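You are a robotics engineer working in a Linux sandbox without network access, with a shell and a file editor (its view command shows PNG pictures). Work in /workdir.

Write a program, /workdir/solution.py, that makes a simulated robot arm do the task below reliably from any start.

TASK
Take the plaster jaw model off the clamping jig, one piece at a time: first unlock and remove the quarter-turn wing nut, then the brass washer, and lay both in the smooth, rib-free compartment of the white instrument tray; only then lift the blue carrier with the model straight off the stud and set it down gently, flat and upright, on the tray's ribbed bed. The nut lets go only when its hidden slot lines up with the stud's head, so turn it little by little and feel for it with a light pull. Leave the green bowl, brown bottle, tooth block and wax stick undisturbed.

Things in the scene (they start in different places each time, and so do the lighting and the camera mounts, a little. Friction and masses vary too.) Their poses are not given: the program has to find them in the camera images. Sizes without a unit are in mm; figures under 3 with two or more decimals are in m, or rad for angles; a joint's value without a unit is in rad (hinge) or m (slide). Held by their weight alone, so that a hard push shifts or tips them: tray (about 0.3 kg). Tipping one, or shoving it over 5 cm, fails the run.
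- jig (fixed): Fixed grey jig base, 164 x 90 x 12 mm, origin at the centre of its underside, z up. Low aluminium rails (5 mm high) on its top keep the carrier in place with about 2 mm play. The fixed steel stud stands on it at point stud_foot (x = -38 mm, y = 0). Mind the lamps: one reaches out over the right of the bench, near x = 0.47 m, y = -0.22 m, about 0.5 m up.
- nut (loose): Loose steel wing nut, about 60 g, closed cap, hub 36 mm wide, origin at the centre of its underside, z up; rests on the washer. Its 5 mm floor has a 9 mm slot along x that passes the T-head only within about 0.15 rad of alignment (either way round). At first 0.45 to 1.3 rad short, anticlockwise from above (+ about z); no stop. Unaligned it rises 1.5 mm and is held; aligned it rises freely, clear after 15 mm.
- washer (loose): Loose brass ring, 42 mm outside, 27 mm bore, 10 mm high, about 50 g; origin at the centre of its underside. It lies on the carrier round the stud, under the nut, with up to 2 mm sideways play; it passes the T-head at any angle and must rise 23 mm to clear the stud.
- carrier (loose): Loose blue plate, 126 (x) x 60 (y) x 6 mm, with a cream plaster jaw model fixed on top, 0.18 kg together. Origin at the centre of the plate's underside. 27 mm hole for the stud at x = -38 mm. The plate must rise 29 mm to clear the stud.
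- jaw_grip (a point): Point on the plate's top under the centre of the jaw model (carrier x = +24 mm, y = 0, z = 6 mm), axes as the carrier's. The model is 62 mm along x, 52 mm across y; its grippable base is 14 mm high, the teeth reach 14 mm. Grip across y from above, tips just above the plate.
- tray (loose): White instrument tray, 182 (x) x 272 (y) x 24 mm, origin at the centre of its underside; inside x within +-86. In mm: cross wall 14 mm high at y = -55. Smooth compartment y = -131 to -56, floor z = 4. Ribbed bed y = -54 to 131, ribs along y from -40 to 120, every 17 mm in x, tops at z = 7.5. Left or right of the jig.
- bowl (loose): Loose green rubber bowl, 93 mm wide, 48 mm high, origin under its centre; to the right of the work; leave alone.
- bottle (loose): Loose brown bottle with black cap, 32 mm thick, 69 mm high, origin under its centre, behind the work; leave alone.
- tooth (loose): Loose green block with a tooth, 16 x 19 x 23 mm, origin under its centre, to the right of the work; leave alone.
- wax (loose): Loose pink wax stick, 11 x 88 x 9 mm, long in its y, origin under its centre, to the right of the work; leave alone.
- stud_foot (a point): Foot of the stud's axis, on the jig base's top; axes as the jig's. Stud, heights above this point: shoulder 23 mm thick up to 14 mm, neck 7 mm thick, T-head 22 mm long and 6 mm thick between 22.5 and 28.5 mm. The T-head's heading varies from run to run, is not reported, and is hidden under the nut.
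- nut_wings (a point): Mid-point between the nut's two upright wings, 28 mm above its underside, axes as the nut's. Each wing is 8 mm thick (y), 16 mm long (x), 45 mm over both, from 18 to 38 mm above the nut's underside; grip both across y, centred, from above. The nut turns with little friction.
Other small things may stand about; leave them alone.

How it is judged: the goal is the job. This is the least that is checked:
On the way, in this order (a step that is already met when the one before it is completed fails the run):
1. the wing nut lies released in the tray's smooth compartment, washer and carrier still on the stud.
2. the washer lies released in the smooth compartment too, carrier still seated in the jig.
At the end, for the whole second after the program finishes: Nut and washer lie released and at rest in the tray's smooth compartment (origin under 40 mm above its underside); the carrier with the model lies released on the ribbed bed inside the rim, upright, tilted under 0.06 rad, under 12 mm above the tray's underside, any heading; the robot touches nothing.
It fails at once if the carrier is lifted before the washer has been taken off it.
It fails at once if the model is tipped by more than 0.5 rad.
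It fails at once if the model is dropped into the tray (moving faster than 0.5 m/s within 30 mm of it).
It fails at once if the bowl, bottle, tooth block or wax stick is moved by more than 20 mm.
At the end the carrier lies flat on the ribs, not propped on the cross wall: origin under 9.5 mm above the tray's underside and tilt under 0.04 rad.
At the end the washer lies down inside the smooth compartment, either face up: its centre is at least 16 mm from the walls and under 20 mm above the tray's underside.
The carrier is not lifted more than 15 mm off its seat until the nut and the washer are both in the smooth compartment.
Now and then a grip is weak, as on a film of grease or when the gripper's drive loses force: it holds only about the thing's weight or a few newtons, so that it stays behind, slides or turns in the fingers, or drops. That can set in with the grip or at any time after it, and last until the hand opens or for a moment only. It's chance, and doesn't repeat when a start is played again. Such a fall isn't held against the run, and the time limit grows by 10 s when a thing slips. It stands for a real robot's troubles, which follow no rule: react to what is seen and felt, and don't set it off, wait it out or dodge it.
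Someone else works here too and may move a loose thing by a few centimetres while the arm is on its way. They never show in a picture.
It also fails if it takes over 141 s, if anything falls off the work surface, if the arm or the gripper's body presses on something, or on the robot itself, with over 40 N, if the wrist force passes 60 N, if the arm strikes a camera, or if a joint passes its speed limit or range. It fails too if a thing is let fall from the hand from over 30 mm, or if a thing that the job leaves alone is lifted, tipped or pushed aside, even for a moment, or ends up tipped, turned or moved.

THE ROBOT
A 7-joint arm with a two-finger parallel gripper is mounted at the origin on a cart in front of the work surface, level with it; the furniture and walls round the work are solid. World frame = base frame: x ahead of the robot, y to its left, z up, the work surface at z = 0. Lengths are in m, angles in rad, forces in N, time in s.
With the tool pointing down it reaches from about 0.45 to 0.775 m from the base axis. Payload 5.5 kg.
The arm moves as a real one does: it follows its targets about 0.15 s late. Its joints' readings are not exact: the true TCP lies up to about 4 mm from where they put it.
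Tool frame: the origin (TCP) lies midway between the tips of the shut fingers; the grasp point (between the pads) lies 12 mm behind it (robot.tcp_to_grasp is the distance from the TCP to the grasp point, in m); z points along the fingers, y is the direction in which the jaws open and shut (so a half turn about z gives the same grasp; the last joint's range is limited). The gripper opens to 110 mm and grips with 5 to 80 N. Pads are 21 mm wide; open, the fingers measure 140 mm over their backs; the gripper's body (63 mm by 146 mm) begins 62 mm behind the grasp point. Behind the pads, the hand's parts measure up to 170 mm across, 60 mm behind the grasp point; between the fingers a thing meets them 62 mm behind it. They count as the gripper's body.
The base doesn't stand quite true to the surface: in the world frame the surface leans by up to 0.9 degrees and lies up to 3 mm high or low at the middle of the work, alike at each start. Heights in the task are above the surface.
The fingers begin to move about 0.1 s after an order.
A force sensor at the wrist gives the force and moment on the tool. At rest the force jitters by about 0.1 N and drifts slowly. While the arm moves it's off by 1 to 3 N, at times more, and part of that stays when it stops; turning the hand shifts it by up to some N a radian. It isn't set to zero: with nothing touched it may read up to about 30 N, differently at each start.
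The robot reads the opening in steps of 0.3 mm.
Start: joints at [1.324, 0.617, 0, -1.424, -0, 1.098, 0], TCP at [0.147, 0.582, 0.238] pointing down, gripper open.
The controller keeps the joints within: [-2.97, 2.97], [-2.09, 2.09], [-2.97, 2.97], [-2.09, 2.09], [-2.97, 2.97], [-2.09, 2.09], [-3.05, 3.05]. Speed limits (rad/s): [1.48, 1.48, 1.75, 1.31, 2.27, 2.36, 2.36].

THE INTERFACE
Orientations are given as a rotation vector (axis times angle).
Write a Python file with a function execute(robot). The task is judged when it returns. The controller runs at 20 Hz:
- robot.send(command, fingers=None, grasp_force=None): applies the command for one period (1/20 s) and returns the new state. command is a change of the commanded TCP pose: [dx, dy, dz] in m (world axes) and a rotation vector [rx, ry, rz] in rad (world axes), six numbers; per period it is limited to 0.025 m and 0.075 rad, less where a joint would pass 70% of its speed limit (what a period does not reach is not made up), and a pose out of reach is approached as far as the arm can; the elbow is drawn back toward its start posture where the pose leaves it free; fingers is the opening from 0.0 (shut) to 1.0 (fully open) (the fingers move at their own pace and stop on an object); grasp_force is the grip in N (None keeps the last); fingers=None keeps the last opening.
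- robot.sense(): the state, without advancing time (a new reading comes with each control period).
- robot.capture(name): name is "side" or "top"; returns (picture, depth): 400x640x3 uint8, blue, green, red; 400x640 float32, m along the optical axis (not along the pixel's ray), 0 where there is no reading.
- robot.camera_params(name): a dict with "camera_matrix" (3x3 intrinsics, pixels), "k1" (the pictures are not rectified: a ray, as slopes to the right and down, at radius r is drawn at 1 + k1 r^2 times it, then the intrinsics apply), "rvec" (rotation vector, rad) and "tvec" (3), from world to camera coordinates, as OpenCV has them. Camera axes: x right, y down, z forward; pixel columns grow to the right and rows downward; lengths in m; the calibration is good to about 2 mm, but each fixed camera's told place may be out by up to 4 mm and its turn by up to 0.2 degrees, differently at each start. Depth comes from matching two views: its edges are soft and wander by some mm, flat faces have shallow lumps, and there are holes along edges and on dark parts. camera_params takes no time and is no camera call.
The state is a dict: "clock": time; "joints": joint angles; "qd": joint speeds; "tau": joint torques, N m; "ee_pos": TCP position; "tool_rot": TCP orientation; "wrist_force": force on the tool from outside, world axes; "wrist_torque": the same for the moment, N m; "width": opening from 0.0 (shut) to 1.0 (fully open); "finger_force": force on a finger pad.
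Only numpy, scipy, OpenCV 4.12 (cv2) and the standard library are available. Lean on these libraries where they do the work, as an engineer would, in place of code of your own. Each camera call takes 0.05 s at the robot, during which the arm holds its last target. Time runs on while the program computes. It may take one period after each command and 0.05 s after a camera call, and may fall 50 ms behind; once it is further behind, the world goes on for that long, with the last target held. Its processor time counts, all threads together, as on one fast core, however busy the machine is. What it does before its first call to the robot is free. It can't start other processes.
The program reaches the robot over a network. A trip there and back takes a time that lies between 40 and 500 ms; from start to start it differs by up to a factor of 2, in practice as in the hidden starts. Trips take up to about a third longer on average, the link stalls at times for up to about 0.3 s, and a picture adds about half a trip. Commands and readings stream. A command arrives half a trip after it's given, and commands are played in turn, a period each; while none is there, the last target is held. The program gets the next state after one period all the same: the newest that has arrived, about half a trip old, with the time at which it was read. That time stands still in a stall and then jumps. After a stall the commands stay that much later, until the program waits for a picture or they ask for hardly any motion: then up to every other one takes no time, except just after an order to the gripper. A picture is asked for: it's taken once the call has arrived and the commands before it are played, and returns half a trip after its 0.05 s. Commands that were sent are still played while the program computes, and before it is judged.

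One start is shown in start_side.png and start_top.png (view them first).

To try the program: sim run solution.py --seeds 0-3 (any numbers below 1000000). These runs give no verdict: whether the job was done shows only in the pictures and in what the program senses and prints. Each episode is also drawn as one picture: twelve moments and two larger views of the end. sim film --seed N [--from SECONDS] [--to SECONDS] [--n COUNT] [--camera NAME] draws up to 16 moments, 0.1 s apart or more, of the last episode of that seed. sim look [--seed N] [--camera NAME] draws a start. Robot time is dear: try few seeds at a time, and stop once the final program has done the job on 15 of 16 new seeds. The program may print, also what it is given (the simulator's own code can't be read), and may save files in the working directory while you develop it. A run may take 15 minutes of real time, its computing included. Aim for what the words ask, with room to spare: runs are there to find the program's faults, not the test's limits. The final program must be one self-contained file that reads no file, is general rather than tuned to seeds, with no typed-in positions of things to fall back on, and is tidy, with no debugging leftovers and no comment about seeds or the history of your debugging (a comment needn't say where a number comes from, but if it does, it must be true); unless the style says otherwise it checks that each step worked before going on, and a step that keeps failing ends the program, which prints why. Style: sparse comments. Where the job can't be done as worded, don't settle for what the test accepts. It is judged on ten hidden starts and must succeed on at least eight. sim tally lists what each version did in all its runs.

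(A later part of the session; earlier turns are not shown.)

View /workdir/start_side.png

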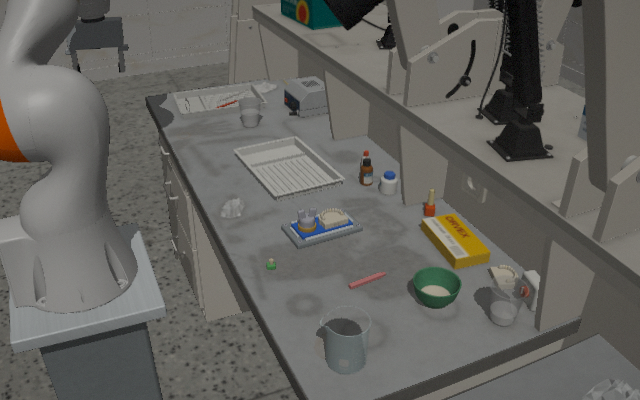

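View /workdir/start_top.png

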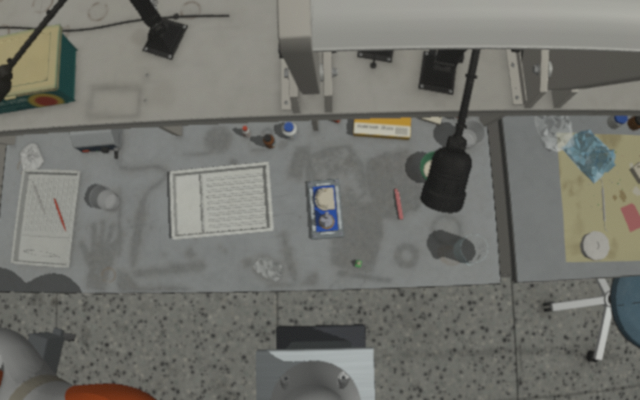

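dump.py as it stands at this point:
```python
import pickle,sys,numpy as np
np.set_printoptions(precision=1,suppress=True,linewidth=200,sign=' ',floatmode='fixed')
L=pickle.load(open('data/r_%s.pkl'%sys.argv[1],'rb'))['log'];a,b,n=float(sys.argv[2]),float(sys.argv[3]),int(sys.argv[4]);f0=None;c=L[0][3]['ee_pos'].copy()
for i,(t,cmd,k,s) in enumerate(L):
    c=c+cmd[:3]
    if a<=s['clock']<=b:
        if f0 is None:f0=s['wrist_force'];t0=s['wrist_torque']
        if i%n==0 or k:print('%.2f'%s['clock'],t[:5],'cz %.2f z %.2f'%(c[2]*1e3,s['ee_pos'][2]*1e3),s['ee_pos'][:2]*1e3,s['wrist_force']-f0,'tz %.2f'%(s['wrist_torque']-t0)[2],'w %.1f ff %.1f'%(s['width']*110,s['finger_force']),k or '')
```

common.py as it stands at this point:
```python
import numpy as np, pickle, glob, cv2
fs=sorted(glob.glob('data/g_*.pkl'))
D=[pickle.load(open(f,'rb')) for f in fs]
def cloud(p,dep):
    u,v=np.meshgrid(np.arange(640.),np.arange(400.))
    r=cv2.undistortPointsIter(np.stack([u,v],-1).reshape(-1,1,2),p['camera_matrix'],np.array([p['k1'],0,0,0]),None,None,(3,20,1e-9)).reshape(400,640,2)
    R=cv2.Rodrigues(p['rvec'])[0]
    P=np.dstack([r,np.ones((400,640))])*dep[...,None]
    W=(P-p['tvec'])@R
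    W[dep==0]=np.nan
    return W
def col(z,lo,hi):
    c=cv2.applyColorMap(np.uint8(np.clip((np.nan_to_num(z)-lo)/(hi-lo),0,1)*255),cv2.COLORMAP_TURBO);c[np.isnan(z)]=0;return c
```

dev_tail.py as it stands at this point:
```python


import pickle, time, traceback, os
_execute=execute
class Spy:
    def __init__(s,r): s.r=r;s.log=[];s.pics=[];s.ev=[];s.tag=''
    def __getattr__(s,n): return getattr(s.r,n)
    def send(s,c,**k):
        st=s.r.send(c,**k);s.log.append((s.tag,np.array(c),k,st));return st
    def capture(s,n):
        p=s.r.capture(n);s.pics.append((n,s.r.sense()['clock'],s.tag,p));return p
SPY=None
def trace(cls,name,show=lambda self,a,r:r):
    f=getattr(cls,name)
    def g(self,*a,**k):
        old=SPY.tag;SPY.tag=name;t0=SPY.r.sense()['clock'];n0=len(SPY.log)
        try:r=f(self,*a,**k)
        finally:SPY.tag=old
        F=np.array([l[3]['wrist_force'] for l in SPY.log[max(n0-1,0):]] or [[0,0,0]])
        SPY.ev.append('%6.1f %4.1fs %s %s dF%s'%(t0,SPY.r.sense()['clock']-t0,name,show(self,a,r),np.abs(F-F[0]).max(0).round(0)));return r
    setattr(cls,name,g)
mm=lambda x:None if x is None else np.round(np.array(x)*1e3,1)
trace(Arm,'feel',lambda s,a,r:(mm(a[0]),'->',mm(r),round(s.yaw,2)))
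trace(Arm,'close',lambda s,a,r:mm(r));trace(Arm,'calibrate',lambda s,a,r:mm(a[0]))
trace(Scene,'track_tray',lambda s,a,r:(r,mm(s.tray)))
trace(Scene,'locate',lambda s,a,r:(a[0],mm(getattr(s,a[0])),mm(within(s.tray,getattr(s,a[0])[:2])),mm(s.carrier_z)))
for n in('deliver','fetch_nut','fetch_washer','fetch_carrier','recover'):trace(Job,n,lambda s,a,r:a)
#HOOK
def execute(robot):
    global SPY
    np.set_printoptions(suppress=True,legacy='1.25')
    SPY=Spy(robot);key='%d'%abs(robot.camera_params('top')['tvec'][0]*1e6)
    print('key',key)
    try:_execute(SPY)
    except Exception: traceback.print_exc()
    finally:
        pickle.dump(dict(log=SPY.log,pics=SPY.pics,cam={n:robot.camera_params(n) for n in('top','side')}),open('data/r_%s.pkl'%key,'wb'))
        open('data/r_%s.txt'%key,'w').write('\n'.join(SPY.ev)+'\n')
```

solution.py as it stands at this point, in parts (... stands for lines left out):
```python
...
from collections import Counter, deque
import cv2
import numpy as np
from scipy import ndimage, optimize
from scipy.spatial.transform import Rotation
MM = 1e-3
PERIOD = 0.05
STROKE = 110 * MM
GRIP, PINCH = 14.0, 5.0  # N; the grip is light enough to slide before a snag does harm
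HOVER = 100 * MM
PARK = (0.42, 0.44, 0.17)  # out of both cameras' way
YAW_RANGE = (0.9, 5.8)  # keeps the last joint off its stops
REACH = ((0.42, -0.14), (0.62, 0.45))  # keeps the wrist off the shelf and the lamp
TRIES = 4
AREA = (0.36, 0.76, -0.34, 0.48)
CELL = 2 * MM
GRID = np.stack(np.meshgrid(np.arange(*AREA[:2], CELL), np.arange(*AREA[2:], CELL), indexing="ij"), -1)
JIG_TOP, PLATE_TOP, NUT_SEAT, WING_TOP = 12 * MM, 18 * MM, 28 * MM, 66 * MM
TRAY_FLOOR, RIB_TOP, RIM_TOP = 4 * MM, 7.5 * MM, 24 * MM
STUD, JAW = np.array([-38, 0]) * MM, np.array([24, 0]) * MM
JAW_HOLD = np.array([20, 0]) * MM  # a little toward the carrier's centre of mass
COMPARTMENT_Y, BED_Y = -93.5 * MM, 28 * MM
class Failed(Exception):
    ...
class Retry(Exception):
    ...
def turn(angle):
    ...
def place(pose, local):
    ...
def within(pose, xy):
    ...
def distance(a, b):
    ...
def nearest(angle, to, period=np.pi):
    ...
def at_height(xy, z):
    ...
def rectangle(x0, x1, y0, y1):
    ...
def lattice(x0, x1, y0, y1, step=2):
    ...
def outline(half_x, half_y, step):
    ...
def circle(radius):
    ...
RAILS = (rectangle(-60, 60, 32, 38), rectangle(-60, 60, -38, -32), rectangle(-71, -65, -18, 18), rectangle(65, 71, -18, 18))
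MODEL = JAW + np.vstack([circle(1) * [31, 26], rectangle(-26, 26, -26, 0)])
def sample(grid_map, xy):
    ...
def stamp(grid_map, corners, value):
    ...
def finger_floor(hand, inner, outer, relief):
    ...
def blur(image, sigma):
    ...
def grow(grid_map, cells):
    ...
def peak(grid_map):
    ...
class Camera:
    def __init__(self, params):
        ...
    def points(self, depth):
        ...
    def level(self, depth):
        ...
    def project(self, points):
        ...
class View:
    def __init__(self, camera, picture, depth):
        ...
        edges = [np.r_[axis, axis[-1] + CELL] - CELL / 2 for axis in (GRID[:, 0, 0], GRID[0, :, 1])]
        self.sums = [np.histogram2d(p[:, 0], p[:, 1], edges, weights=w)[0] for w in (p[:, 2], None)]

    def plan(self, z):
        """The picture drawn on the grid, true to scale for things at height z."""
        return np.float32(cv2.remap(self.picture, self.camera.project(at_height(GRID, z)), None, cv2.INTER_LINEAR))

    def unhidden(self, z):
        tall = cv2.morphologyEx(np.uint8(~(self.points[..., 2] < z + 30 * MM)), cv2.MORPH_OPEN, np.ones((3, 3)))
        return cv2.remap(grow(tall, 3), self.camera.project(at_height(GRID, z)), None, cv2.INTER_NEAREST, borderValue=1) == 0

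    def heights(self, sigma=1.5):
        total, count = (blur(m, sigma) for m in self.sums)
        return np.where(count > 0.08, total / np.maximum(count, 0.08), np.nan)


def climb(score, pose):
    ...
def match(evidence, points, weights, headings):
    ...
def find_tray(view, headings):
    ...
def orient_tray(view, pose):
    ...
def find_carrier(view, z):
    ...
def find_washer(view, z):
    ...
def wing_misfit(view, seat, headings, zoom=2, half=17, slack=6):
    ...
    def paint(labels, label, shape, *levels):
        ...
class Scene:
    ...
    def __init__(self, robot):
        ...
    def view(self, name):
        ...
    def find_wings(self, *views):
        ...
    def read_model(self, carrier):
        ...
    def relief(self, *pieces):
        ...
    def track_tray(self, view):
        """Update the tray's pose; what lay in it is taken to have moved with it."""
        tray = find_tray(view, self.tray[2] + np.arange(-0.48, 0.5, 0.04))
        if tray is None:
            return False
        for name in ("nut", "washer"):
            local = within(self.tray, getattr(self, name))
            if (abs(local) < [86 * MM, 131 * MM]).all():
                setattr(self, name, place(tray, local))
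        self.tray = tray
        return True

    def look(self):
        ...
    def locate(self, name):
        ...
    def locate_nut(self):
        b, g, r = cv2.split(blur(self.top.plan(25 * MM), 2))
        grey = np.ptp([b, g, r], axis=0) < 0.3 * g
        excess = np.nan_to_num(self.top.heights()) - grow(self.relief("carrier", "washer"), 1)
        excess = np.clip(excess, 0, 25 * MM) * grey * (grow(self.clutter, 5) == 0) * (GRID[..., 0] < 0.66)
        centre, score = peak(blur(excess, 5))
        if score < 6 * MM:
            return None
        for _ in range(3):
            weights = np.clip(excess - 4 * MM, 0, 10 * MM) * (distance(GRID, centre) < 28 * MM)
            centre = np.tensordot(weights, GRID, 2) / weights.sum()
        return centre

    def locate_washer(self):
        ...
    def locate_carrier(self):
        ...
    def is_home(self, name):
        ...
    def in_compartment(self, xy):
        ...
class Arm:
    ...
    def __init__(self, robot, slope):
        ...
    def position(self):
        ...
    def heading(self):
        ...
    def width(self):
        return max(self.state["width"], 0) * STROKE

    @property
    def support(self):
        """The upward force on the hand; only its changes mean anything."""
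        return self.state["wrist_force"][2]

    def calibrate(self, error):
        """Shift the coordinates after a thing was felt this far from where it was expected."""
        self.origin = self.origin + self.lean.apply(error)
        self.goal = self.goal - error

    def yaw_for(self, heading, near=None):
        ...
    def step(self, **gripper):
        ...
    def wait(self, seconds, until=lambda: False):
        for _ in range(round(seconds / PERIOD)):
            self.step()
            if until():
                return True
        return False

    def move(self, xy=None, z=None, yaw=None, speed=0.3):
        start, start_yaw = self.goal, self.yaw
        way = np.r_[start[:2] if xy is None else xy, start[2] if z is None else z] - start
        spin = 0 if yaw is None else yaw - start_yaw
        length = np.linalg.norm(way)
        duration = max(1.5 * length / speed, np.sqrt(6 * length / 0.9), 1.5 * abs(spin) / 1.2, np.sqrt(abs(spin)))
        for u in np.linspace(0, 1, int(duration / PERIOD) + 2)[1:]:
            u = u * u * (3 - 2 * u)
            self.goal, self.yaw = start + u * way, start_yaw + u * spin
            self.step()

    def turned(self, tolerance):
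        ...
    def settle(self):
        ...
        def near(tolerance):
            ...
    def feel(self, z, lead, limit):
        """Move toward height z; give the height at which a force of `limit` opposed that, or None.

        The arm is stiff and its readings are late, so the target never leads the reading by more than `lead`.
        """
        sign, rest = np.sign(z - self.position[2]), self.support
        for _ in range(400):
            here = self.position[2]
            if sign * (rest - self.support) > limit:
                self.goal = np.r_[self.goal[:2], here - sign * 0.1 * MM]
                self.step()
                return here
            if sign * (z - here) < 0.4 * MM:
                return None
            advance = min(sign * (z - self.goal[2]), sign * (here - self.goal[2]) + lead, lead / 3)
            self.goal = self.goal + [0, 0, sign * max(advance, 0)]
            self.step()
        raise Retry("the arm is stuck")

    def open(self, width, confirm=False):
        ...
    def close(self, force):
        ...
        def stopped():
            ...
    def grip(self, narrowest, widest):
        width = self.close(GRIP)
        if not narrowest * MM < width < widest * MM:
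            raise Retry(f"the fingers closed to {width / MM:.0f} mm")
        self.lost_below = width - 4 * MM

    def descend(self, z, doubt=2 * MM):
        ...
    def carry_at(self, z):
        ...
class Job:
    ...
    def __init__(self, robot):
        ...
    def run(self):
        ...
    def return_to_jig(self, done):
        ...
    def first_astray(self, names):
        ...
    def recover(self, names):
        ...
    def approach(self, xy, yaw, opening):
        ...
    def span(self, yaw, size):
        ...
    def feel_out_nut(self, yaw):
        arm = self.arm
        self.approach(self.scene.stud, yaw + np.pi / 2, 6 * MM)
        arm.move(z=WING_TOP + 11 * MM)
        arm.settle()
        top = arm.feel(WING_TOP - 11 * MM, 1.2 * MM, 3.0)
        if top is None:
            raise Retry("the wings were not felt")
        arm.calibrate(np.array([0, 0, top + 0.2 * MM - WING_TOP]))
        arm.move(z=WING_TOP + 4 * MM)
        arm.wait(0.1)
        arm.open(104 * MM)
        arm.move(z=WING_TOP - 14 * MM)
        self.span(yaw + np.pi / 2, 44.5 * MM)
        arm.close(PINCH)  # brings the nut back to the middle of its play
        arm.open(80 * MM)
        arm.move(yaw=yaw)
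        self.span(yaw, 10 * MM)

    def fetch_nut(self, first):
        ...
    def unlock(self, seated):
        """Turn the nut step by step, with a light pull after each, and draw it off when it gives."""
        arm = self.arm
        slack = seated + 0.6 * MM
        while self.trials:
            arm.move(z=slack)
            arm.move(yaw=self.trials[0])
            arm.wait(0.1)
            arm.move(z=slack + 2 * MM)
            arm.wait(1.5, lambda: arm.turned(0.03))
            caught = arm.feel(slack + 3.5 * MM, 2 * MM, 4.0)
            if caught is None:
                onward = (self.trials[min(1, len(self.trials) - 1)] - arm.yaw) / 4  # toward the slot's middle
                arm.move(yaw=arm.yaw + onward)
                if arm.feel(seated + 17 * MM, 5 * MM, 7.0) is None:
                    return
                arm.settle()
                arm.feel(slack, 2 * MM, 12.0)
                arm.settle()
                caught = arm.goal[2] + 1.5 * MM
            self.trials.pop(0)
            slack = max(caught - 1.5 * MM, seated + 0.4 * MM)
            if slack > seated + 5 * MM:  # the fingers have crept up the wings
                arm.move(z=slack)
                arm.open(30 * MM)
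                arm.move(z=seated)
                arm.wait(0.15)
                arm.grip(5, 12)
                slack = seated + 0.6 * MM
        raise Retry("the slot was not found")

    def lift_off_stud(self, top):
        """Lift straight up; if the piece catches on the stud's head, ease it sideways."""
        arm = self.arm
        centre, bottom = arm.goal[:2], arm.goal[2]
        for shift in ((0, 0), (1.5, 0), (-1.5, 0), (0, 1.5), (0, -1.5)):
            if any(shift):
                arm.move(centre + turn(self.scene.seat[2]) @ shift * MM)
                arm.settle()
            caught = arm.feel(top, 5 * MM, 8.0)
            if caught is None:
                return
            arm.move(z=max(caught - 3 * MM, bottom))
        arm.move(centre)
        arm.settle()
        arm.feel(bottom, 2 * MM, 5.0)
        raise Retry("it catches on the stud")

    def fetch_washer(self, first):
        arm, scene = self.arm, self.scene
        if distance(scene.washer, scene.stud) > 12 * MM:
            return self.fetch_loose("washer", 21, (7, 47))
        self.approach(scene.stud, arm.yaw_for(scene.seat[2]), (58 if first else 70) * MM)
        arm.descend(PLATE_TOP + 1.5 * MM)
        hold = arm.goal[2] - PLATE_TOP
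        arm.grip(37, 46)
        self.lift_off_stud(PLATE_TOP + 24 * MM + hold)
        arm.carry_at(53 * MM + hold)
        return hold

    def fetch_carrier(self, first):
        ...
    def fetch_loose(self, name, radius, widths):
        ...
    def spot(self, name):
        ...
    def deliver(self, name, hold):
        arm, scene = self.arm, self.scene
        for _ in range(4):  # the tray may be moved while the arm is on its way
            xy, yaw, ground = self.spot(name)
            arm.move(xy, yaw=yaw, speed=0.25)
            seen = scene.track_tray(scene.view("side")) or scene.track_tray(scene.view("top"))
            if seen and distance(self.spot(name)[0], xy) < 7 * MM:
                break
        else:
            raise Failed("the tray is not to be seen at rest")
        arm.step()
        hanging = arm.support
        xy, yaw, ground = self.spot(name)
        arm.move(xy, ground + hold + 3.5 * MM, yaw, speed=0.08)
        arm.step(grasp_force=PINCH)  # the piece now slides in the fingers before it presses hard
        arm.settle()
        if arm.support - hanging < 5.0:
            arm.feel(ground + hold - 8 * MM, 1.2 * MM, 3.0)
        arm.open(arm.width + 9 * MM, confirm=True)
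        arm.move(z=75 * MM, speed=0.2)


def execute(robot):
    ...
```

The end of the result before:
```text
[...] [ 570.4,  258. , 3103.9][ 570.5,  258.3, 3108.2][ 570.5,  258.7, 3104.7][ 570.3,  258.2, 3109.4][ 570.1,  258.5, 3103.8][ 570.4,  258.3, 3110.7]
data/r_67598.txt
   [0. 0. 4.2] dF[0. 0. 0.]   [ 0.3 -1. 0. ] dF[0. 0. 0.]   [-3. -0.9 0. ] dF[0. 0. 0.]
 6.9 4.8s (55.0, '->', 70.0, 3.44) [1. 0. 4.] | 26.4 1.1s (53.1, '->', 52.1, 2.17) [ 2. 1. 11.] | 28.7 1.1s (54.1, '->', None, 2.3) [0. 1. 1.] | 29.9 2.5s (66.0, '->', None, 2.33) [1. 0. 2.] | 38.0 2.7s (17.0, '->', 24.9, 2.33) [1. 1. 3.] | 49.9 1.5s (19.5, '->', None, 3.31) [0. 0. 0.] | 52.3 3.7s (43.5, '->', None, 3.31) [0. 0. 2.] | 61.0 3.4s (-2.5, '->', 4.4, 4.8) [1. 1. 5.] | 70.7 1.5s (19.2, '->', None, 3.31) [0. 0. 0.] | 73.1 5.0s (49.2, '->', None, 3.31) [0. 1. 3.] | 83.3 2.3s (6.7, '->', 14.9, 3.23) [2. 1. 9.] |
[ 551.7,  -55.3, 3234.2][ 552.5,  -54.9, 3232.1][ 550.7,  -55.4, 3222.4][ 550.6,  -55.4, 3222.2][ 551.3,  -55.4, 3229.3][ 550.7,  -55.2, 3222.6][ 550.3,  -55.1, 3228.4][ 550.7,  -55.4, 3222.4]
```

```bash
cd /workdir; grep -E "locate|close" data/r_67598.txt data/r_30282.txt; python3 dump.py 30282 21 26 4;python3 dump.py 30282 32.5 37 4; python3 - <<'E'
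import pickle,glob,numpy as np,cv2
lim=np.array([1.48, 1.48, 1.75, 1.31, 2.27, 2.36, 2.36])
for f in sorted(glob.glob('data/r_*.pkl')):
    L=pickle.load(open(f,'rb'))['log'];q=np.array([abs(l[3]['qd'])/lim for l in L]);i,j=np.unravel_index(q.argmax(),q.shape)
    F=np.array([l[3]['wrist_force'] for l in L]);k=np.linalg.norm(F-F[0],axis=1).argmax()
    print(f,q.max().round(2),L[i][3]['clock'],L[i][0],j,'| Fmax',(F[k]-F[0]).round(),L[k][3]['clock'],L[k][0], 'q7',np.ptp([l[3]['joints'][6] for l in L]).round(2),np.abs([l[3]['joints'][6] for l in L]).max().round(2))
from common import cloud,col
R=pickle.load(open('data/r_67598.pkl','rb'));o=[]
for n,t,tag,p in R['pics']:
    if n=='top' and 40<t<52:
        s=np.s_[130:270,200:420];o.append(np.hstack([cv2.resize(a[s],None,fx=3.5,fy=3.5,interpolation=0) for a in(p[0],col(cloud(R['cam'][n],p[1])[...,2],-.01,.05))]))
cv2.imwrite('a.png',np.vstack(o))
E
```

View /workdir/a.png

```text
data/r_67598.txt:  13.2  1.0s close 50.8 dF[ 3. 12.  8.]
data/r_67598.txt:  14.9  0.9s close 55.2 dF[ 4. 10.  9.]
data/r_67598.txt:  16.6  0.9s close 43.3 dF[0. 1. 1.]
data/r_67598.txt:  20.1  1.1s close 15.6 dF[10.  3. 11.]
data/r_67598.txt:  22.0  1.0s close 29.3 dF[10.  3. 11.]
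data/r_67598.txt:  24.0  1.0s close 7.8 dF[1. 1. 1.]
data/r_67598.txt:  44.2  0.0s locate ('nut', array([486.9, 422.5]), array([  24.9, -481.6]), 12.0) dF[0. 0. 0.]
data/r_67598.txt:  46.7  0.0s locate ('nut', array([494.7,  34. ]), array([ 48.6, -93.6]), 12.0) dF[0. 0. 0.]
data/r_67598.txt:  51.5  0.8s close 40.8 dF[0. 1. 0.]
data/r_67598.txt:  68.7  0.0s locate ('washer', array([562.,  40.]), array([-19., -94.]), 12.0) dF[0. 0. 0.]
data/r_67598.txt:  68.7  0.0s locate ('nut', array([493.4,  35.2]), array([ 49.8, -94.7]), 12.0) dF[0. 0. 0.]
data/r_67598.txt:  72.2  0.9s close 51.1 dF[0. 0. 0.]
data/r_67598.txt:  89.4  0.2s locate ('carrier', array([552.1, -81.1,  81.3]), array([ 0.6, 25.7]), 9.1) dF[0. 0. 0.]
data/r_67598.txt:  89.6  0.0s locate ('washer', array([562.,  40.]), array([-19. , -94.2]), 9.1) dF[0. 0. 0.]
data/r_67598.txt:  89.6  0.0s locate ('nut', array([494.9,  33.5]), array([ 48.4, -93.2]), 9.1) dF[0. 0. 0.]
data/r_30282.txt:  10.8  0.9s close 47.0 dF[ 4. 10. 10.]
data/r_30282.txt:  12.5  0.7s close 55.8 dF[4. 8. 9.]
data/r_30282.txt:  14.0  0.7s close 43.3 dF[1. 2. 2.]
data/r_30282.txt:  17.4  0.8s close 27.1 dF[10.  5. 12.]
data/r_30282.txt:  19.1  0.8s close 18.1 dF[ 8.  4. 11.]
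data/r_30282.txt:  20.9  0.8s close 7.8 dF[1. 0. 1.]
data/r_30282.txt:  28.7  0.0s locate ('nut', array([492.2, 256.1]), array([  95.9, -279.2]), 12.0) dF[0. 0. 0.]
data/r_30282.txt:  32.4  0.8s close 7.8 dF[1. 1. 1.]
data/r_30282.txt:  39.8  0.0s locate ('nut', array([496. , 258.8]), array([  92.4, -282.1]), 12.0) dF[0. 0. 0.]
data/r_30282.txt:  43.5  0.8s close 7.8 dF[1. 1. 2.]
data/r_30282.txt:  61.4  0.0s locate ('nut', array([517.3,  69.4]), array([ 53.5, -95.6]), 12.0) dF[0. 0. 0.]
data/r_30282.txt:  64.2  0.7s close 40.8 dF[0. 0. 0.]
data/r_30282.txt:  78.8  0.0s locate ('washer', array([584.,  62.]), array([-13.2, -94.8]), 12.0) dF[0. 0. 0.]
data/r_30282.txt:  78.8  0.0s locate ('nut', array([515.8,  69.1]), array([ 55.4, -95.5]), 12.0) dF[0. 0. 0.]
data/r_30282.txt:  81.7  0.7s close 51.1 dF[0. 0. 0.]
data/r_30282.txt:  96.1  0.2s locate ('carrier', array([558.7, -57.4, -92.9]), array([ 0.6, 26.8]), 8.9) dF[0. 0. 0.]
data/r_30282.txt:  96.3  0.0s locate ('washer', array([584.,  62.]), array([-13.4, -94.4]), 8.9) dF[0. 0. 0.]
data/r_30282.txt:  96.3  0.0s locate ('nut', array([515.9,  66.3]), array([ 54.8, -92.3]), 8.9) dF[0. 0. 0.]
21.10 close cz 50.80 z 53.32 [ 497.7  256.4] [ 0.2  0.2  0.6] tz 0.01 w 80.1 ff 0.0 
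21.30 close cz 50.80 z 51.05 [ 497.5  256.2] [ 0.4  0.2 -0.0] tz 0.01 w 80.1 ff 0.0 
21.44 close cz 50.80 z 50.82 [ 497.5  256.2] [ 0.3  0.2 -0.1] tz 0.01 w 62.9 ff 0.0 
21.66 close cz 50.80 z 50.80 [ 497.5  256.2] [ 0.2  0.1  0.2] tz 0.01 w 7.8 ff 14.0 
21.89 fetch cz 51.40 z 50.81 [ 497.5  256.2] [ 0.3  0.2  0.1] tz 0.01 w 7.8 ff 14.0 
22.09 fetch cz 51.40 z 50.80 [ 497.5  256.2] [ 0.5  0.3 -0.1] tz 0.01 w 7.8 ff 14.0 
22.30 fetch cz 51.40 z 51.11 [ 497.5  256.2] [ 0.4  0.5 -0.7] tz 0.00 w 7.8 ff 14.0 
22.49 fetch cz 51.40 z 51.34 [ 497.5  256.3] [-0.1  0.1 -0.6] tz -0.04 w 7.8 ff 14.0 
22.68 fetch cz 53.40 z 51.34 [ 497.4  256.2] [ 0.0  0.5 -0.9] tz -0.10 w 7.8 ff 14.0 
22.88 feel cz 53.40 z 51.37 [ 497.5  256.2] [-0.0  0.4 -1.1] tz -0.15 w 7.8 ff 14.0 
23.10 feel cz 53.84 z 52.69 [ 497.4  256.3] [ 0.2  0.3 -1.1] tz -0.17 w 7.8 ff 7.7 
23.27 feel cz 54.90 z 53.32 [ 497.5  256.3] [ 0.0  0.2 -1.1] tz -0.17 w 7.8 ff 7.4 
23.50 feel cz 54.90 z 53.52 [ 497.5  256.3] [ 0.2  0.4 -0.9] tz -0.17 w 7.8 ff 7.4 
23.68 feel cz 54.90 z 54.56 [ 497.5  256.3] [-0.2  0.1 -1.1] tz -0.17 w 7.8 ff 7.4 
23.89 fetch cz 54.90 z 54.85 [ 497.5  256.3] [-0.0  0.2 -0.9] tz -0.17 w 7.8 ff 7.4 
24.06 feel cz 59.87 z 54.87 [ 497.5  256.3] [ 0.1  0.1 -1.1] tz -0.18 w 7.8 ff 7.4 
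24.29 feel cz 59.88 z 54.87 [ 497.5  256.3] [ 0.1  0.4 -0.9] tz -0.18 w 7.8 ff 7.4 
24.50 feel cz 61.89 z 58.13 [ 497.4  256.3] [ 0.0  0.2 -0.8] tz -0.19 w 7.8 ff 7.4 
24.64 feel cz 64.61 z 59.61 [ 497.5  256.4] [ 0.1  0.3 -1.3] tz -0.19 w 7.8 ff 7.4 
24.89 feel cz 64.92 z 60.27 [ 497.4  256.4] [ 0.1  0.3 -1.2] tz -0.19 w 7.8 ff 7.4 
25.08 feel cz 67.61 z 63.38 [ 497.4  256.4] [ 0.4  0.3 -0.9] tz -0.18 w 7.8 ff 7.4 
25.29 feel cz 67.80 z 64.63 [ 497.4  256.4] [ 0.0  0.2 -1.1] tz -0.19 w 7.8 ff 7.4 
25.50 feel cz 67.80 z 66.18 [ 497.4  256.4] [ 0.1  0.2 -1.1] tz -0.19 w 7.5 ff 7.4 
25.66 fetch cz 68.63 z 67.55 [ 497.5  256.5] [ 0.2  0.4 -0.9] tz -0.19 w 7.2 ff 7.4 
25.88 fetch cz 79.82 z 67.75 [ 497.4  256.5] [ 0.0  0.3 -0.9] tz -0.19 w 7.2 ff 7.4 
32.55 close cz 50.80 z 64.09 [ 497.5  256.4] [ 0.0  0.0  0.0] tz 0.00 w 60.1 ff 0.0 
32.77 close cz 50.80 z 51.79 [ 497.4  256.2] [ 0.1 -0.6 -0.4] tz 0.00 w 60.1 ff 0.0 
32.95 close cz 50.80 z 50.86 [ 497.5  256.2] [ 0.3 -0.3  0.2] tz 0.00 w 37.1 ff 0.0 
33.17 close cz 50.80 z 50.81 [ 497.5  256.2] [ 0.0 -0.4  0.9] tz 0.01 w 7.8 ff 14.0 
33.35 fetch cz 51.40 z 50.81 [ 497.5  256.2] [-0.0 -0.3  0.8] tz 0.01 w 7.8 ff 14.0 
33.57 fetch cz 51.40 z 50.87 [ 497.5  256.2] [ 0.1 -0.4 -0.5] tz 0.01 w 7.8 ff 6.2 
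33.76 fetch cz 51.92 z 51.32 [ 497.5  256.3] [ 0.4 -0.6 -0.2] tz -0.01 w 7.8 ff 6.2 
33.94 fetch cz 53.40 z 51.37 [ 497.5  256.2] [ 0.1 -0.6  0.1] tz -0.04 w 7.8 ff 6.2 
34.12 feel cz 53.40 z 51.49 [ 497.5  256.2] [ 0.2  0.0 -0.3] tz -0.05 w 7.8 ff 6.2 
34.34 feel cz 54.68 z 52.96 [ 497.5  256.3] [ 0.1 -0.0 -0.0] tz -0.06 w 7.8 ff 6.2 
34.56 feel cz 54.90 z 53.37 [ 497.5  256.3] [ 0.4 -0.2 -0.4] tz -0.06 w 7.8 ff 6.2 
34.74 feel cz 54.90 z 54.35 [ 497.5  256.3] [ 0.1 -0.3 -0.3] tz -0.07 w 7.8 ff 6.2 
34.97 fetch cz 54.90 z 54.85 [ 497.5  256.3] [-0.0 -0.2 -0.2] tz -0.06 w 7.8 ff 6.2 
35.17 feel cz 59.89 z 54.88 [ 497.5  256.3] [ 0.2 -0.1 -0.3] tz -0.07 w 7.8 ff 6.2 
35.37 feel cz 59.89 z 54.98 [ 497.4  256.3] [-0.1  0.0 -0.6] tz -0.07 w 7.8 ff 6.2 
35.57 feel cz 62.97 z 58.88 [ 497.5  256.3] [-0.2 -0.4  0.3] tz -0.08 w 7.8 ff 6.2 
35.77 feel cz 64.72 z 59.84 [ 497.5  256.4] [ 0.1 -0.1 -0.5] tz -0.09 w 7.8 ff 6.2 
35.92 feel cz 66.10 z 61.40 [ 497.4  256.4] [ 0.2 -0.0 -0.4] tz -0.09 w 7.8 ff 6.2 
36.17 feel cz 67.80 z 64.48 [ 497.4  256.4] [ 0.3 -0.1 -0.4] tz -0.08 w 7.8 ff 6.2 
36.36 feel cz 67.80 z 65.67 [ 497.4  256.4] [ 0.2 -0.1 -0.1] tz -0.07 w 7.8 ff 6.2 
36.56 feel cz 67.80 z 67.40 [ 497.4  256.5] [ 0.3 -0.4 -0.1] tz -0.08 w 7.5 ff 6.2 
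36.75 fetch cz 76.89 z 67.76 [ 497.4  256.5] [ 0.2 -0.3 -0.5] tz -0.08 w 7.2 ff 6.2 
36.90 deliv cz 82.81 z 67.78 [ 497.4  256.5] [ 0.1 -0.4 -0.4] tz -0.08 w 7.2 ff 6.2 
data/r_10013.pkl 0.47 55.0583  0 | Fmax [  6.   1. -29.] 27.825 fetch_nut q7 2.55 1.57
data/r_21407.pkl 0.65 80.9333  6 | Fmax [  5.  -1. -29.] 31.7667 fetch_nut q7 2.68 2.16
data/r_28839.pkl 0.53 59.625  6 | Fmax [-4. -2. 23.] 9.975 fetch_nut q7 2.53 1.3
data/r_30141.pkl 0.65 67.075  6 | Fmax [  5.   0. -26.] 27.8083 fetch_nut q7 2.69 2.16
data/r_30282.pkl 0.41 16.5417 fetch_nut 6 | Fmax [-4. -2. 25.] 9.85 fetch_nut q7 2.27 1.76
data/r_52237.pkl 0.42 18.9167 fetch_nut 6 | Fmax [  4.   1. -29.] 27.6917 fetch_nut q7 2.85 2.33
data/r_58417.pkl 0.63 56.075  6 | Fmax [-4. -0. 22.] 10.0667 fetch_nut q7 2.66 2.14
data/r_67598.pkl 0.55 67.5667  6 | Fmax [-4. -3. 22.] 12.3583 fetch_nut q7 3.27 1.72
```

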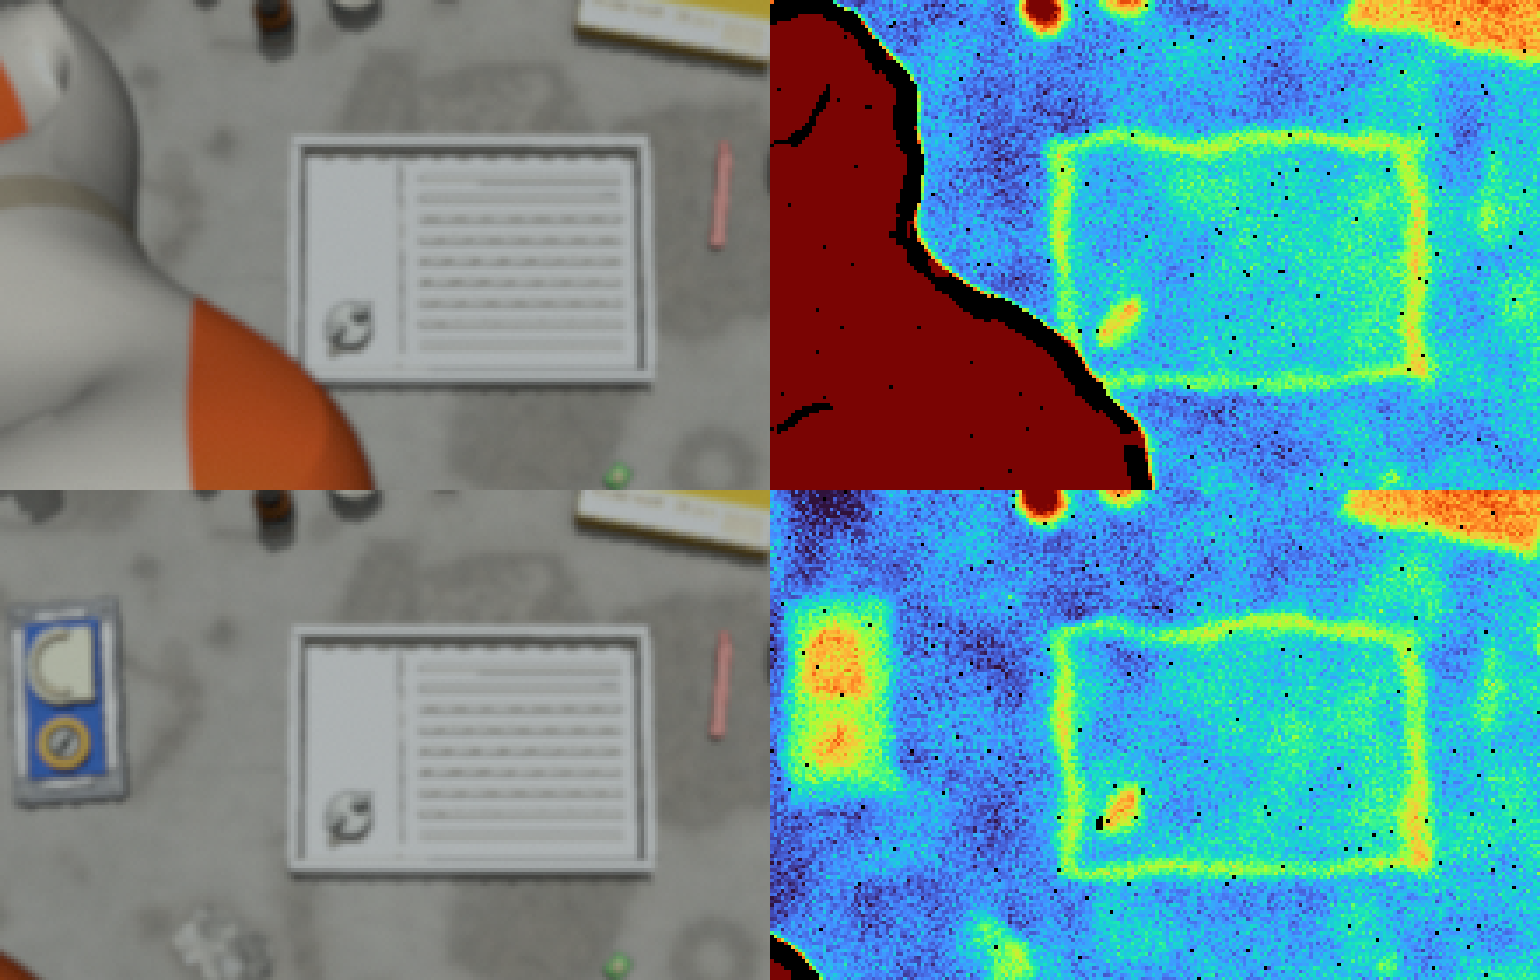

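```bash
cd /workdir; python3 - <<'E'
s=open('solution.py').read()
def rep(a,b):
    global s
    assert s.count(a)==1,a
    s=s.replace(a,b)
rep('TRIES = 4','TRIES = 5')
rep('''    def unhidden(self, z):
        tall = cv2.morphologyEx(np.uint8(~(self.points[..., 2] < z + 30 * MM)), cv2.MORPH_OPEN, np.ones((3, 3)))
        return cv2.remap(grow(tall, 3),''','''    def unhidden(self, z):
        """The grid cells at height z that are well clear of the arm and of other tall things."""
        tall = cv2.morphologyEx(np.uint8(~(self.points[..., 2] < 100 * MM)), cv2.MORPH_OPEN, np.ones((7, 7)))
        return cv2.remap(grow(tall, 5),''')
rep('''        excess = np.clip(excess, 0, 25 * MM) * grey * (grow(self.clutter, 5) == 0) * (GRID[..., 0] < 0.66)
''','''        possible = grey & self.top.unhidden(25 * MM) & (grow(self.clutter, 5) == 0) & (GRID[..., 0] < 0.66)
        excess = np.clip(excess, 0, 25 * MM) * possible
''')
rep('''            return False
        for name in ("nut", "washer"):''','''            return False
        unmoved = distance(tray[:2], self.tray[:2]) < 7 * MM and abs(tray[2] - self.tray[2]) < 0.06
        if unmoved and view is not self.top:  # the last view from above is the more exact
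            return True
        for name in ("nut", "washer"):''')
rep('1.5 * abs(spin) / 1.2','1.5 * abs(spin) / 1.05')
rep('if sign * (z - here) < 0.4 * MM:','if sign * (z - here) < lead / 5:')
rep('''    def calibrate(self''','''    @property
    def weak(self):
        return max(state["finger_force"] for state in self.recent) < 0.7 * GRIP

    def calibrate(self''')
rep('''        width = self.close(GRIP)
        if not''','''        width = self.close(GRIP)
        if self.weak and width > narrowest * MM:
            self.open(self.opening)
            width = self.close(GRIP)
        if not''')
rep('WING_TOP + 11 * MM','WING_TOP + 10 * MM');rep('WING_TOP - 11 * MM, 1.2','WING_TOP - 10 * MM, 1.1')
a,b=s.index('        slack = seated + 0.6 * MM\n        while'),s.index('    def lift_off_stud')
s=s[:a]+'''        taut = seated + 2 * MM  # just past the nut's free rise
        for _ in range(40):
            arm.move(z=taut - 1.4 * MM)
            arm.move(yaw=self.trials[0])
            arm.wait(0.1)
            arm.move(z=taut)
            arm.wait(1.5, lambda: arm.turned(0.03))
            held = arm.feel(taut, 1 * MM, 3.0) is not None
            if not held:
                caught = arm.feel(taut + 2.5 * MM, 1.6 * MM, 3.5)
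                held = caught is not None
                taut = caught + 0.2 * MM if held else taut
            if not held and not arm.weak:
                onward = (self.trials[min(1, len(self.trials) - 1)] - arm.yaw) / 4  # toward the slot's middle
                arm.move(yaw=arm.yaw + onward)
                if arm.feel(seated + 17.5 * MM, 5 * MM, 7.0) is None:
                    return
                arm.settle()
                arm.feel(seated + 0.6 * MM, 1.5 * MM, 12.0)
                arm.settle()
                taut = arm.goal[2] + 1.4 * MM
            if arm.weak or taut > seated + 6.5 * MM:  # the fingers are creeping up the wings
                arm.move(z=taut - 1.4 * MM)
                arm.open(30 * MM)
                arm.move(z=seated)
                arm.wait(0.15)
                arm.grip(5, 12)
                taut = seated + 2 * MM
                if not held:
                    continue
            self.trials.pop(0)
            if not self.trials:
                break
        raise Retry("the slot was not found")

'''+s[b:]
rep('self.lift_off_stud(PLATE_TOP + 24 * MM','self.lift_off_stud(PLATE_TOP + 24.5 * MM')
rep('1.2 * MM, 3.0)\n        arm.open(arm.width','1.2 * MM, 2.5)\n        arm.open(arm.width')
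open('solution.py','w').write(s)
E
cat > hook.py <<'E'
PLAN=__PLAN__
_deliver=Job.deliver;_step=Arm.step
def deliver(self,name,hold):
    plan=PLAN.get(KEY,{})
    if name in plan:
        f=plan.pop(name);a=self.arm;a.drop=(a.goal[:2].copy(),f*distance(self.spot(name)[0],a.goal[:2]))
    return _deliver(self,name,hold)
def step(self,**g):
    d=getattr(self,'drop',None)
    if d is not None and distance(self.goal[:2],d[0])>=d[1]:
        self.drop=None;self.re=3;g=dict(fingers=(self.width+3*MM)/STROKE);print('inject at',mm(self.goal))
    elif getattr(self,'re',0):
        self.re-=1
        if not self.re:g=dict(fingers=0.)
    return _step(self,**g)
Job.deliver=deliver;Arm.step=step
E
sed -i "s/global SPY$/global SPY,KEY/; s/print('key',key)/print('key',key);KEY=key/" dev_tail.py
cat > mk.sh <<'E'
python3 - "$1" <<'P'
import sys
t=open('dev_tail.py').read()
if sys.argv[1]:t=t.replace('#HOOK',open('hook.py').read().replace('__PLAN__',sys.argv[1]))
open('dev.py','w').write(open('solution.py').read()+t)
P
E
mkdir -p old; mv data/r_* old/
sh mk.sh "{'34553':{'nut':.45},'28839':{'washer':.55},'30282':{'carrier':.5},'58417':{'nut':.6}}"; sim run dev.py --seeds 1,3,5,6; for k in 34553 58417; do cat data/r_$k.txt | tail -n +9; echo; done
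```

```text
seed 1: ran (84.72 s, 2.18 s of it while the program computed)
  peaks (forces smoothed over 0.04 s; joint_speed as a share of its limit): {'wrist_N': 15.82, 'joint_speed': 0.48}
  printed:
    key 34553
    inject at [498.9 159.6  81. ]
    29 s, nut: it slipped out of the fingers
    Done: nut, washer and carrier lie in the tray.
seed 3: ran (92.81 s, 2.12 s of it while the program computed)
  peaks (forces smoothed over 0.04 s; joint_speed as a share of its limit): {'wrist_N': 17.85, 'joint_speed': 0.47}; upsets: ['tray was moved 25 mm at 6.2 s']
  printed:
    key 28839
    inject at [521.7 142.5  54.5]
    51 s, washer: it slipped out of the fingers
    Done: nut, washer and carrier lie in the tray.
seed 5: ran (92.43 s, 2.34 s of it while the program computed)
  peaks (forces smoothed over 0.04 s; joint_speed as a share of its limit): {'wrist_N': 29.47, 'joint_speed': 0.47}
  printed:
    key 30282
    inject at [565.6  93.9  69.2]
    68 s, carrier: it slipped out of the fingers
    Done: nut, washer and carrier lie in the tray.
seed 6: ran (89.19 s, 2.08 s of it while the program computed)
  peaks (forces smoothed over 0.04 s; joint_speed as a share of its limit): {'wrist_N': 19.87, 'joint_speed': 0.56}
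  printed:
    key 58417
    inject at [517.4 204.4  81. ]
    32 s, nut: it slipped out of the fingers
    Done: nut, washer and carrier lie in the tray.
seed 1 drawn, picture: /workdir/pics/film_24_1.png
seed 3 drawn, picture: /workdir/pics/film_24_3.png
seed 5 drawn, picture: /workdir/pics/film_24_5.png
seed 6 drawn, picture: /workdir/pics/film_24_6.png
4 run
  20.6  0.8s close 24.9 dF[ 6. 10. 15.]
  21.6  0.0s calibrate [-0.5 -1.   0. ] dF[0. 0. 0.]
  22.3  0.8s close 7.8 dF[1. 1. 1.]
  24.2  0.3s feel (51.0, '->', None, 2.95) dF[0. 0. 0.]
  24.6  1.1s feel (53.5, '->', None, 2.95) dF[0. 0. 0.]
  25.8  1.6s feel (66.5, '->', None, 2.98) dF[0. 0. 1.]
   3.7 24.1s fetch_nut (True,) dF[11. 11. 18.]
  29.4  0.1s track_tray (True, array([ 547.4,  -21.3, 3124.5])) dF[0. 0. 0.]
  32.3  0.1s track_tray (True, array([ 547.4,  -21.3, 3124.4])) dF[0. 0. 0.]
  32.4  0.0s locate ('nut', array([518.3, 184.3]), array([  32.7, -205.1]), 12.0) dF[0. 0. 0.]
  29.5  2.9s recover (['nut'],) dF[1. 2. 2.]
  36.1  2.8s feel (1.5, '->', None, 1.77) dF[0. 0. 0.]
  38.9  0.8s close 46.4 dF[0. 0. 0.]
  32.4  8.2s fetch_nut (False,) dF[2. 2. 3.]
  42.1  0.1s track_tray (True, array([ 547.4,  -21.3, 3124.4])) dF[0. 0. 0.]
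  43.7  2.4s feel (-2.5, '->', 4.3, 1.55) dF[1. 1. 3.]
  40.6  6.8s deliver ('nut', 0.001500000013038516) dF[1. 2. 6.]
  50.6  0.1s track_tray (True, array([ 547.8,  -21.4, 3123.2])) dF[0. 0. 0.]
  50.7  0.0s locate ('nut', array([505.7,  75.7]), array([ 43.8, -96.3]), 12.0) dF[0. 0. 0.]
  52.4  1.1s feel (19.5, '->', None, 3.41) dF[0. 0. 0.]
  53.5  0.6s close 41.8 dF[0. 0. 0.]
  54.2  2.8s feel (44.0, '->', None, 3.41) dF[0. 0. 1.]
  50.7  6.6s fetch_washer (True,) dF[1. 1. 2.]
  59.7  0.1s track_tray (True, array([ 547.8,  -21.4, 3123.2])) dF[0. 0. 0.]
  61.2  2.5s feel (-2.5, '->', 3.9, 4.69) dF[1. 0. 6.]
  57.3  7.6s deliver ('washer', 0.0015000000000000013) dF[ 2.  1. 12.]
  67.3  0.1s track_tray (True, array([ 547.4,  -21.3, 3125. ])) dF[0. 0. 0.]
  67.4  0.0s locate ('washer', array([576.,  74.]), array([-27. , -95.7]), 12.0) dF[0. 0. 0.]
  67.4  0.0s locate ('nut', array([506.7,  75. ]), array([ 42.3, -95.5]), 12.0) dF[0. 0. 0.]
  69.1  1.1s feel (19.2, '->', None, 3.41) dF[0. 0. 0.]
  70.2  0.7s close 51.1 dF[0. 0. 0.]
  70.9  3.5s feel (49.2, '->', None, 3.41) dF[1. 1. 2.]
  67.4  7.4s fetch_carrier (True,) dF[1. 2. 3.]
  77.2  0.1s track_tray (True, array([ 547.4,  -21.3, 3125. ])) dF[0. 0. 0.]
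  78.8  0.9s feel (6.7, '->', 16.9, 3.12) dF[0. 0. 3.]
  74.7  6.2s deliver ('carrier', 0.007200000000000001) dF[1. 2. 3.]
  82.9  0.0s track_tray (True, array([ 547.4,  -21.2, 3125.1])) dF[0. 0. 0.]
  83.0  0.2s locate ('carrier', array([547.3, -46.6, -27.7]), array([-0.3, 25.3]), 5.4) dF[0. 0. 0.]
  83.2  0.0s locate ('washer', array([576.,  74.]), array([-27. , -95.7]), 5.4) dF[0. 0. 0.]
  83.2  0.0s locate ('nut', array([508.7,  76.2]), array([ 40.3, -96.7]), 5.4) dF[0. 0. 0.]

  20.4  0.0s calibrate [ 1.7 -0.   0. ] dF[0. 0. 0.]
  21.1  0.8s close 7.8 dF[1. 1. 1.]
  23.1  0.3s feel (51.0, '->', None, 1.87) dF[0. 0. 1.]
  23.4  0.7s feel (53.5, '->', 51.6, 1.87) dF[1. 0. 8.]
  24.9  0.3s feel (51.8, '->', None, 2.0) dF[0. 0. 0.]
  25.2  0.6s feel (54.3, '->', 52.6, 2.0) dF[1. 0. 6.]
  26.7  0.3s feel (52.8, '->', None, 2.13) dF[0. 0. 0.]
  27.1  1.1s feel (55.3, '->', None, 2.13) dF[0. 0. 0.]
  28.4  1.4s feel (66.5, '->', None, 2.16) dF[0. 0. 1.]
   3.5 26.7s fetch_nut (True,) dF[14. 12. 20.]
  34.5  0.1s track_tray (True, array([ 570.3,  258.2, 3110.9])) dF[0. 0. 0.]
  34.5  0.0s locate ('nut', array([524.5, 207.1]), array([44.2, 52.4]), 12.0) dF[0. 0. 0.]
  32.2  2.3s recover (['nut'],) dF[2. 4. 1.]
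  37.8  3.2s feel (9.0, '->', None, 2.55) dF[0. 1. 0.]
  41.0  0.7s close 35.2 dF[0. 0. 0.]
  34.5  7.8s fetch_nut (False,) dF[2. 3. 3.]
  44.5  0.0s track_tray (True, array([ 570.3,  258.2, 3110.9])) dF[0. 0. 0.]
  46.0  1.1s feel (-2.5, '->', 6.8, 1.54) dF[1. 0. 3.]
  42.4  6.0s deliver ('nut', 0.0014999997802078724) dF[2. 3. 3.]
  51.2  0.0s track_tray (True, array([ 570.3,  258.4, 3111.9])) dF[0. 0. 0.]
  51.2  0.0s locate ('nut', array([531.7, 352.5]), array([ 41.4, -92.9]), 12.0) dF[0. 0. 0.]
  53.1  1.2s feel (19.5, '->', None, 3.07) dF[0. 0. 1.]
  54.2  0.8s close 41.8 dF[0. 1. 0.]
  55.0  3.1s feel (44.0, '->', None, 3.07) dF[1. 0. 1.]
  51.2  7.1s fetch_washer (True,) dF[1. 1. 3.]
  61.4  0.1s track_tray (True, array([ 570.3,  258.4, 3111.9])) dF[0. 0. 0.]
  62.9  4.2s feel (-2.5, '->', 0.1, 1.54) dF[1. 0. 7.]
  58.4 10.0s deliver ('washer', 0.0015000000000000013) dF[ 3.  2. 17.]
  71.2  0.0s track_tray (True, array([ 571. ,  259.2, 3093.7])) dF[0. 0. 0.]
  71.2  0.0s locate ('washer', array([602., 350.]), array([-26.6, -92.2]), 12.0) dF[0. 0. 0.]
  71.2  0.0s locate ('nut', array([535.7, 356.1]), array([ 39.9, -95. ]), 12.0) dF[0. 0. 0.]
  73.0  1.1s feel (19.2, '->', None, 3.07) dF[0. 0. 0.]
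  74.0  0.7s close 51.1 dF[0. 0. 0.]
  74.7  3.3s feel (49.2, '->', None, 3.07) dF[0. 1. 2.]
  71.2  7.2s fetch_carrier (True,) dF[2. 2. 2.]
  80.6  0.1s track_tray (True, array([ 571. ,  259.2, 3093.7])) dF[0. 0. 0.]
  82.2  2.1s feel (6.7, '->', 13.5, 3.09) dF[2. 1. 8.]
  78.4  7.1s deliver ('carrier', 0.007200000000000001) dF[ 3.  2. 12.]
  87.4  0.1s track_tray (True, array([ 571. ,  258.9, 3093.8])) dF[0. 0. 0.]
  87.5  0.2s locate ('carrier', array([568.3, 230.3, -47.6]), array([ 1.4, 28.7]), 6.2) dF[0. 0. 0.]
  87.7  0.0s locate ('washer', array([602., 350.]), array([-26.6, -92.4]), 6.2) dF[0. 0. 0.]
  87.7  0.0s locate ('nut', array([538.7, 354.1]), array([ 36.8, -93.5]), 6.2) dF[0. 0. 0.]
```

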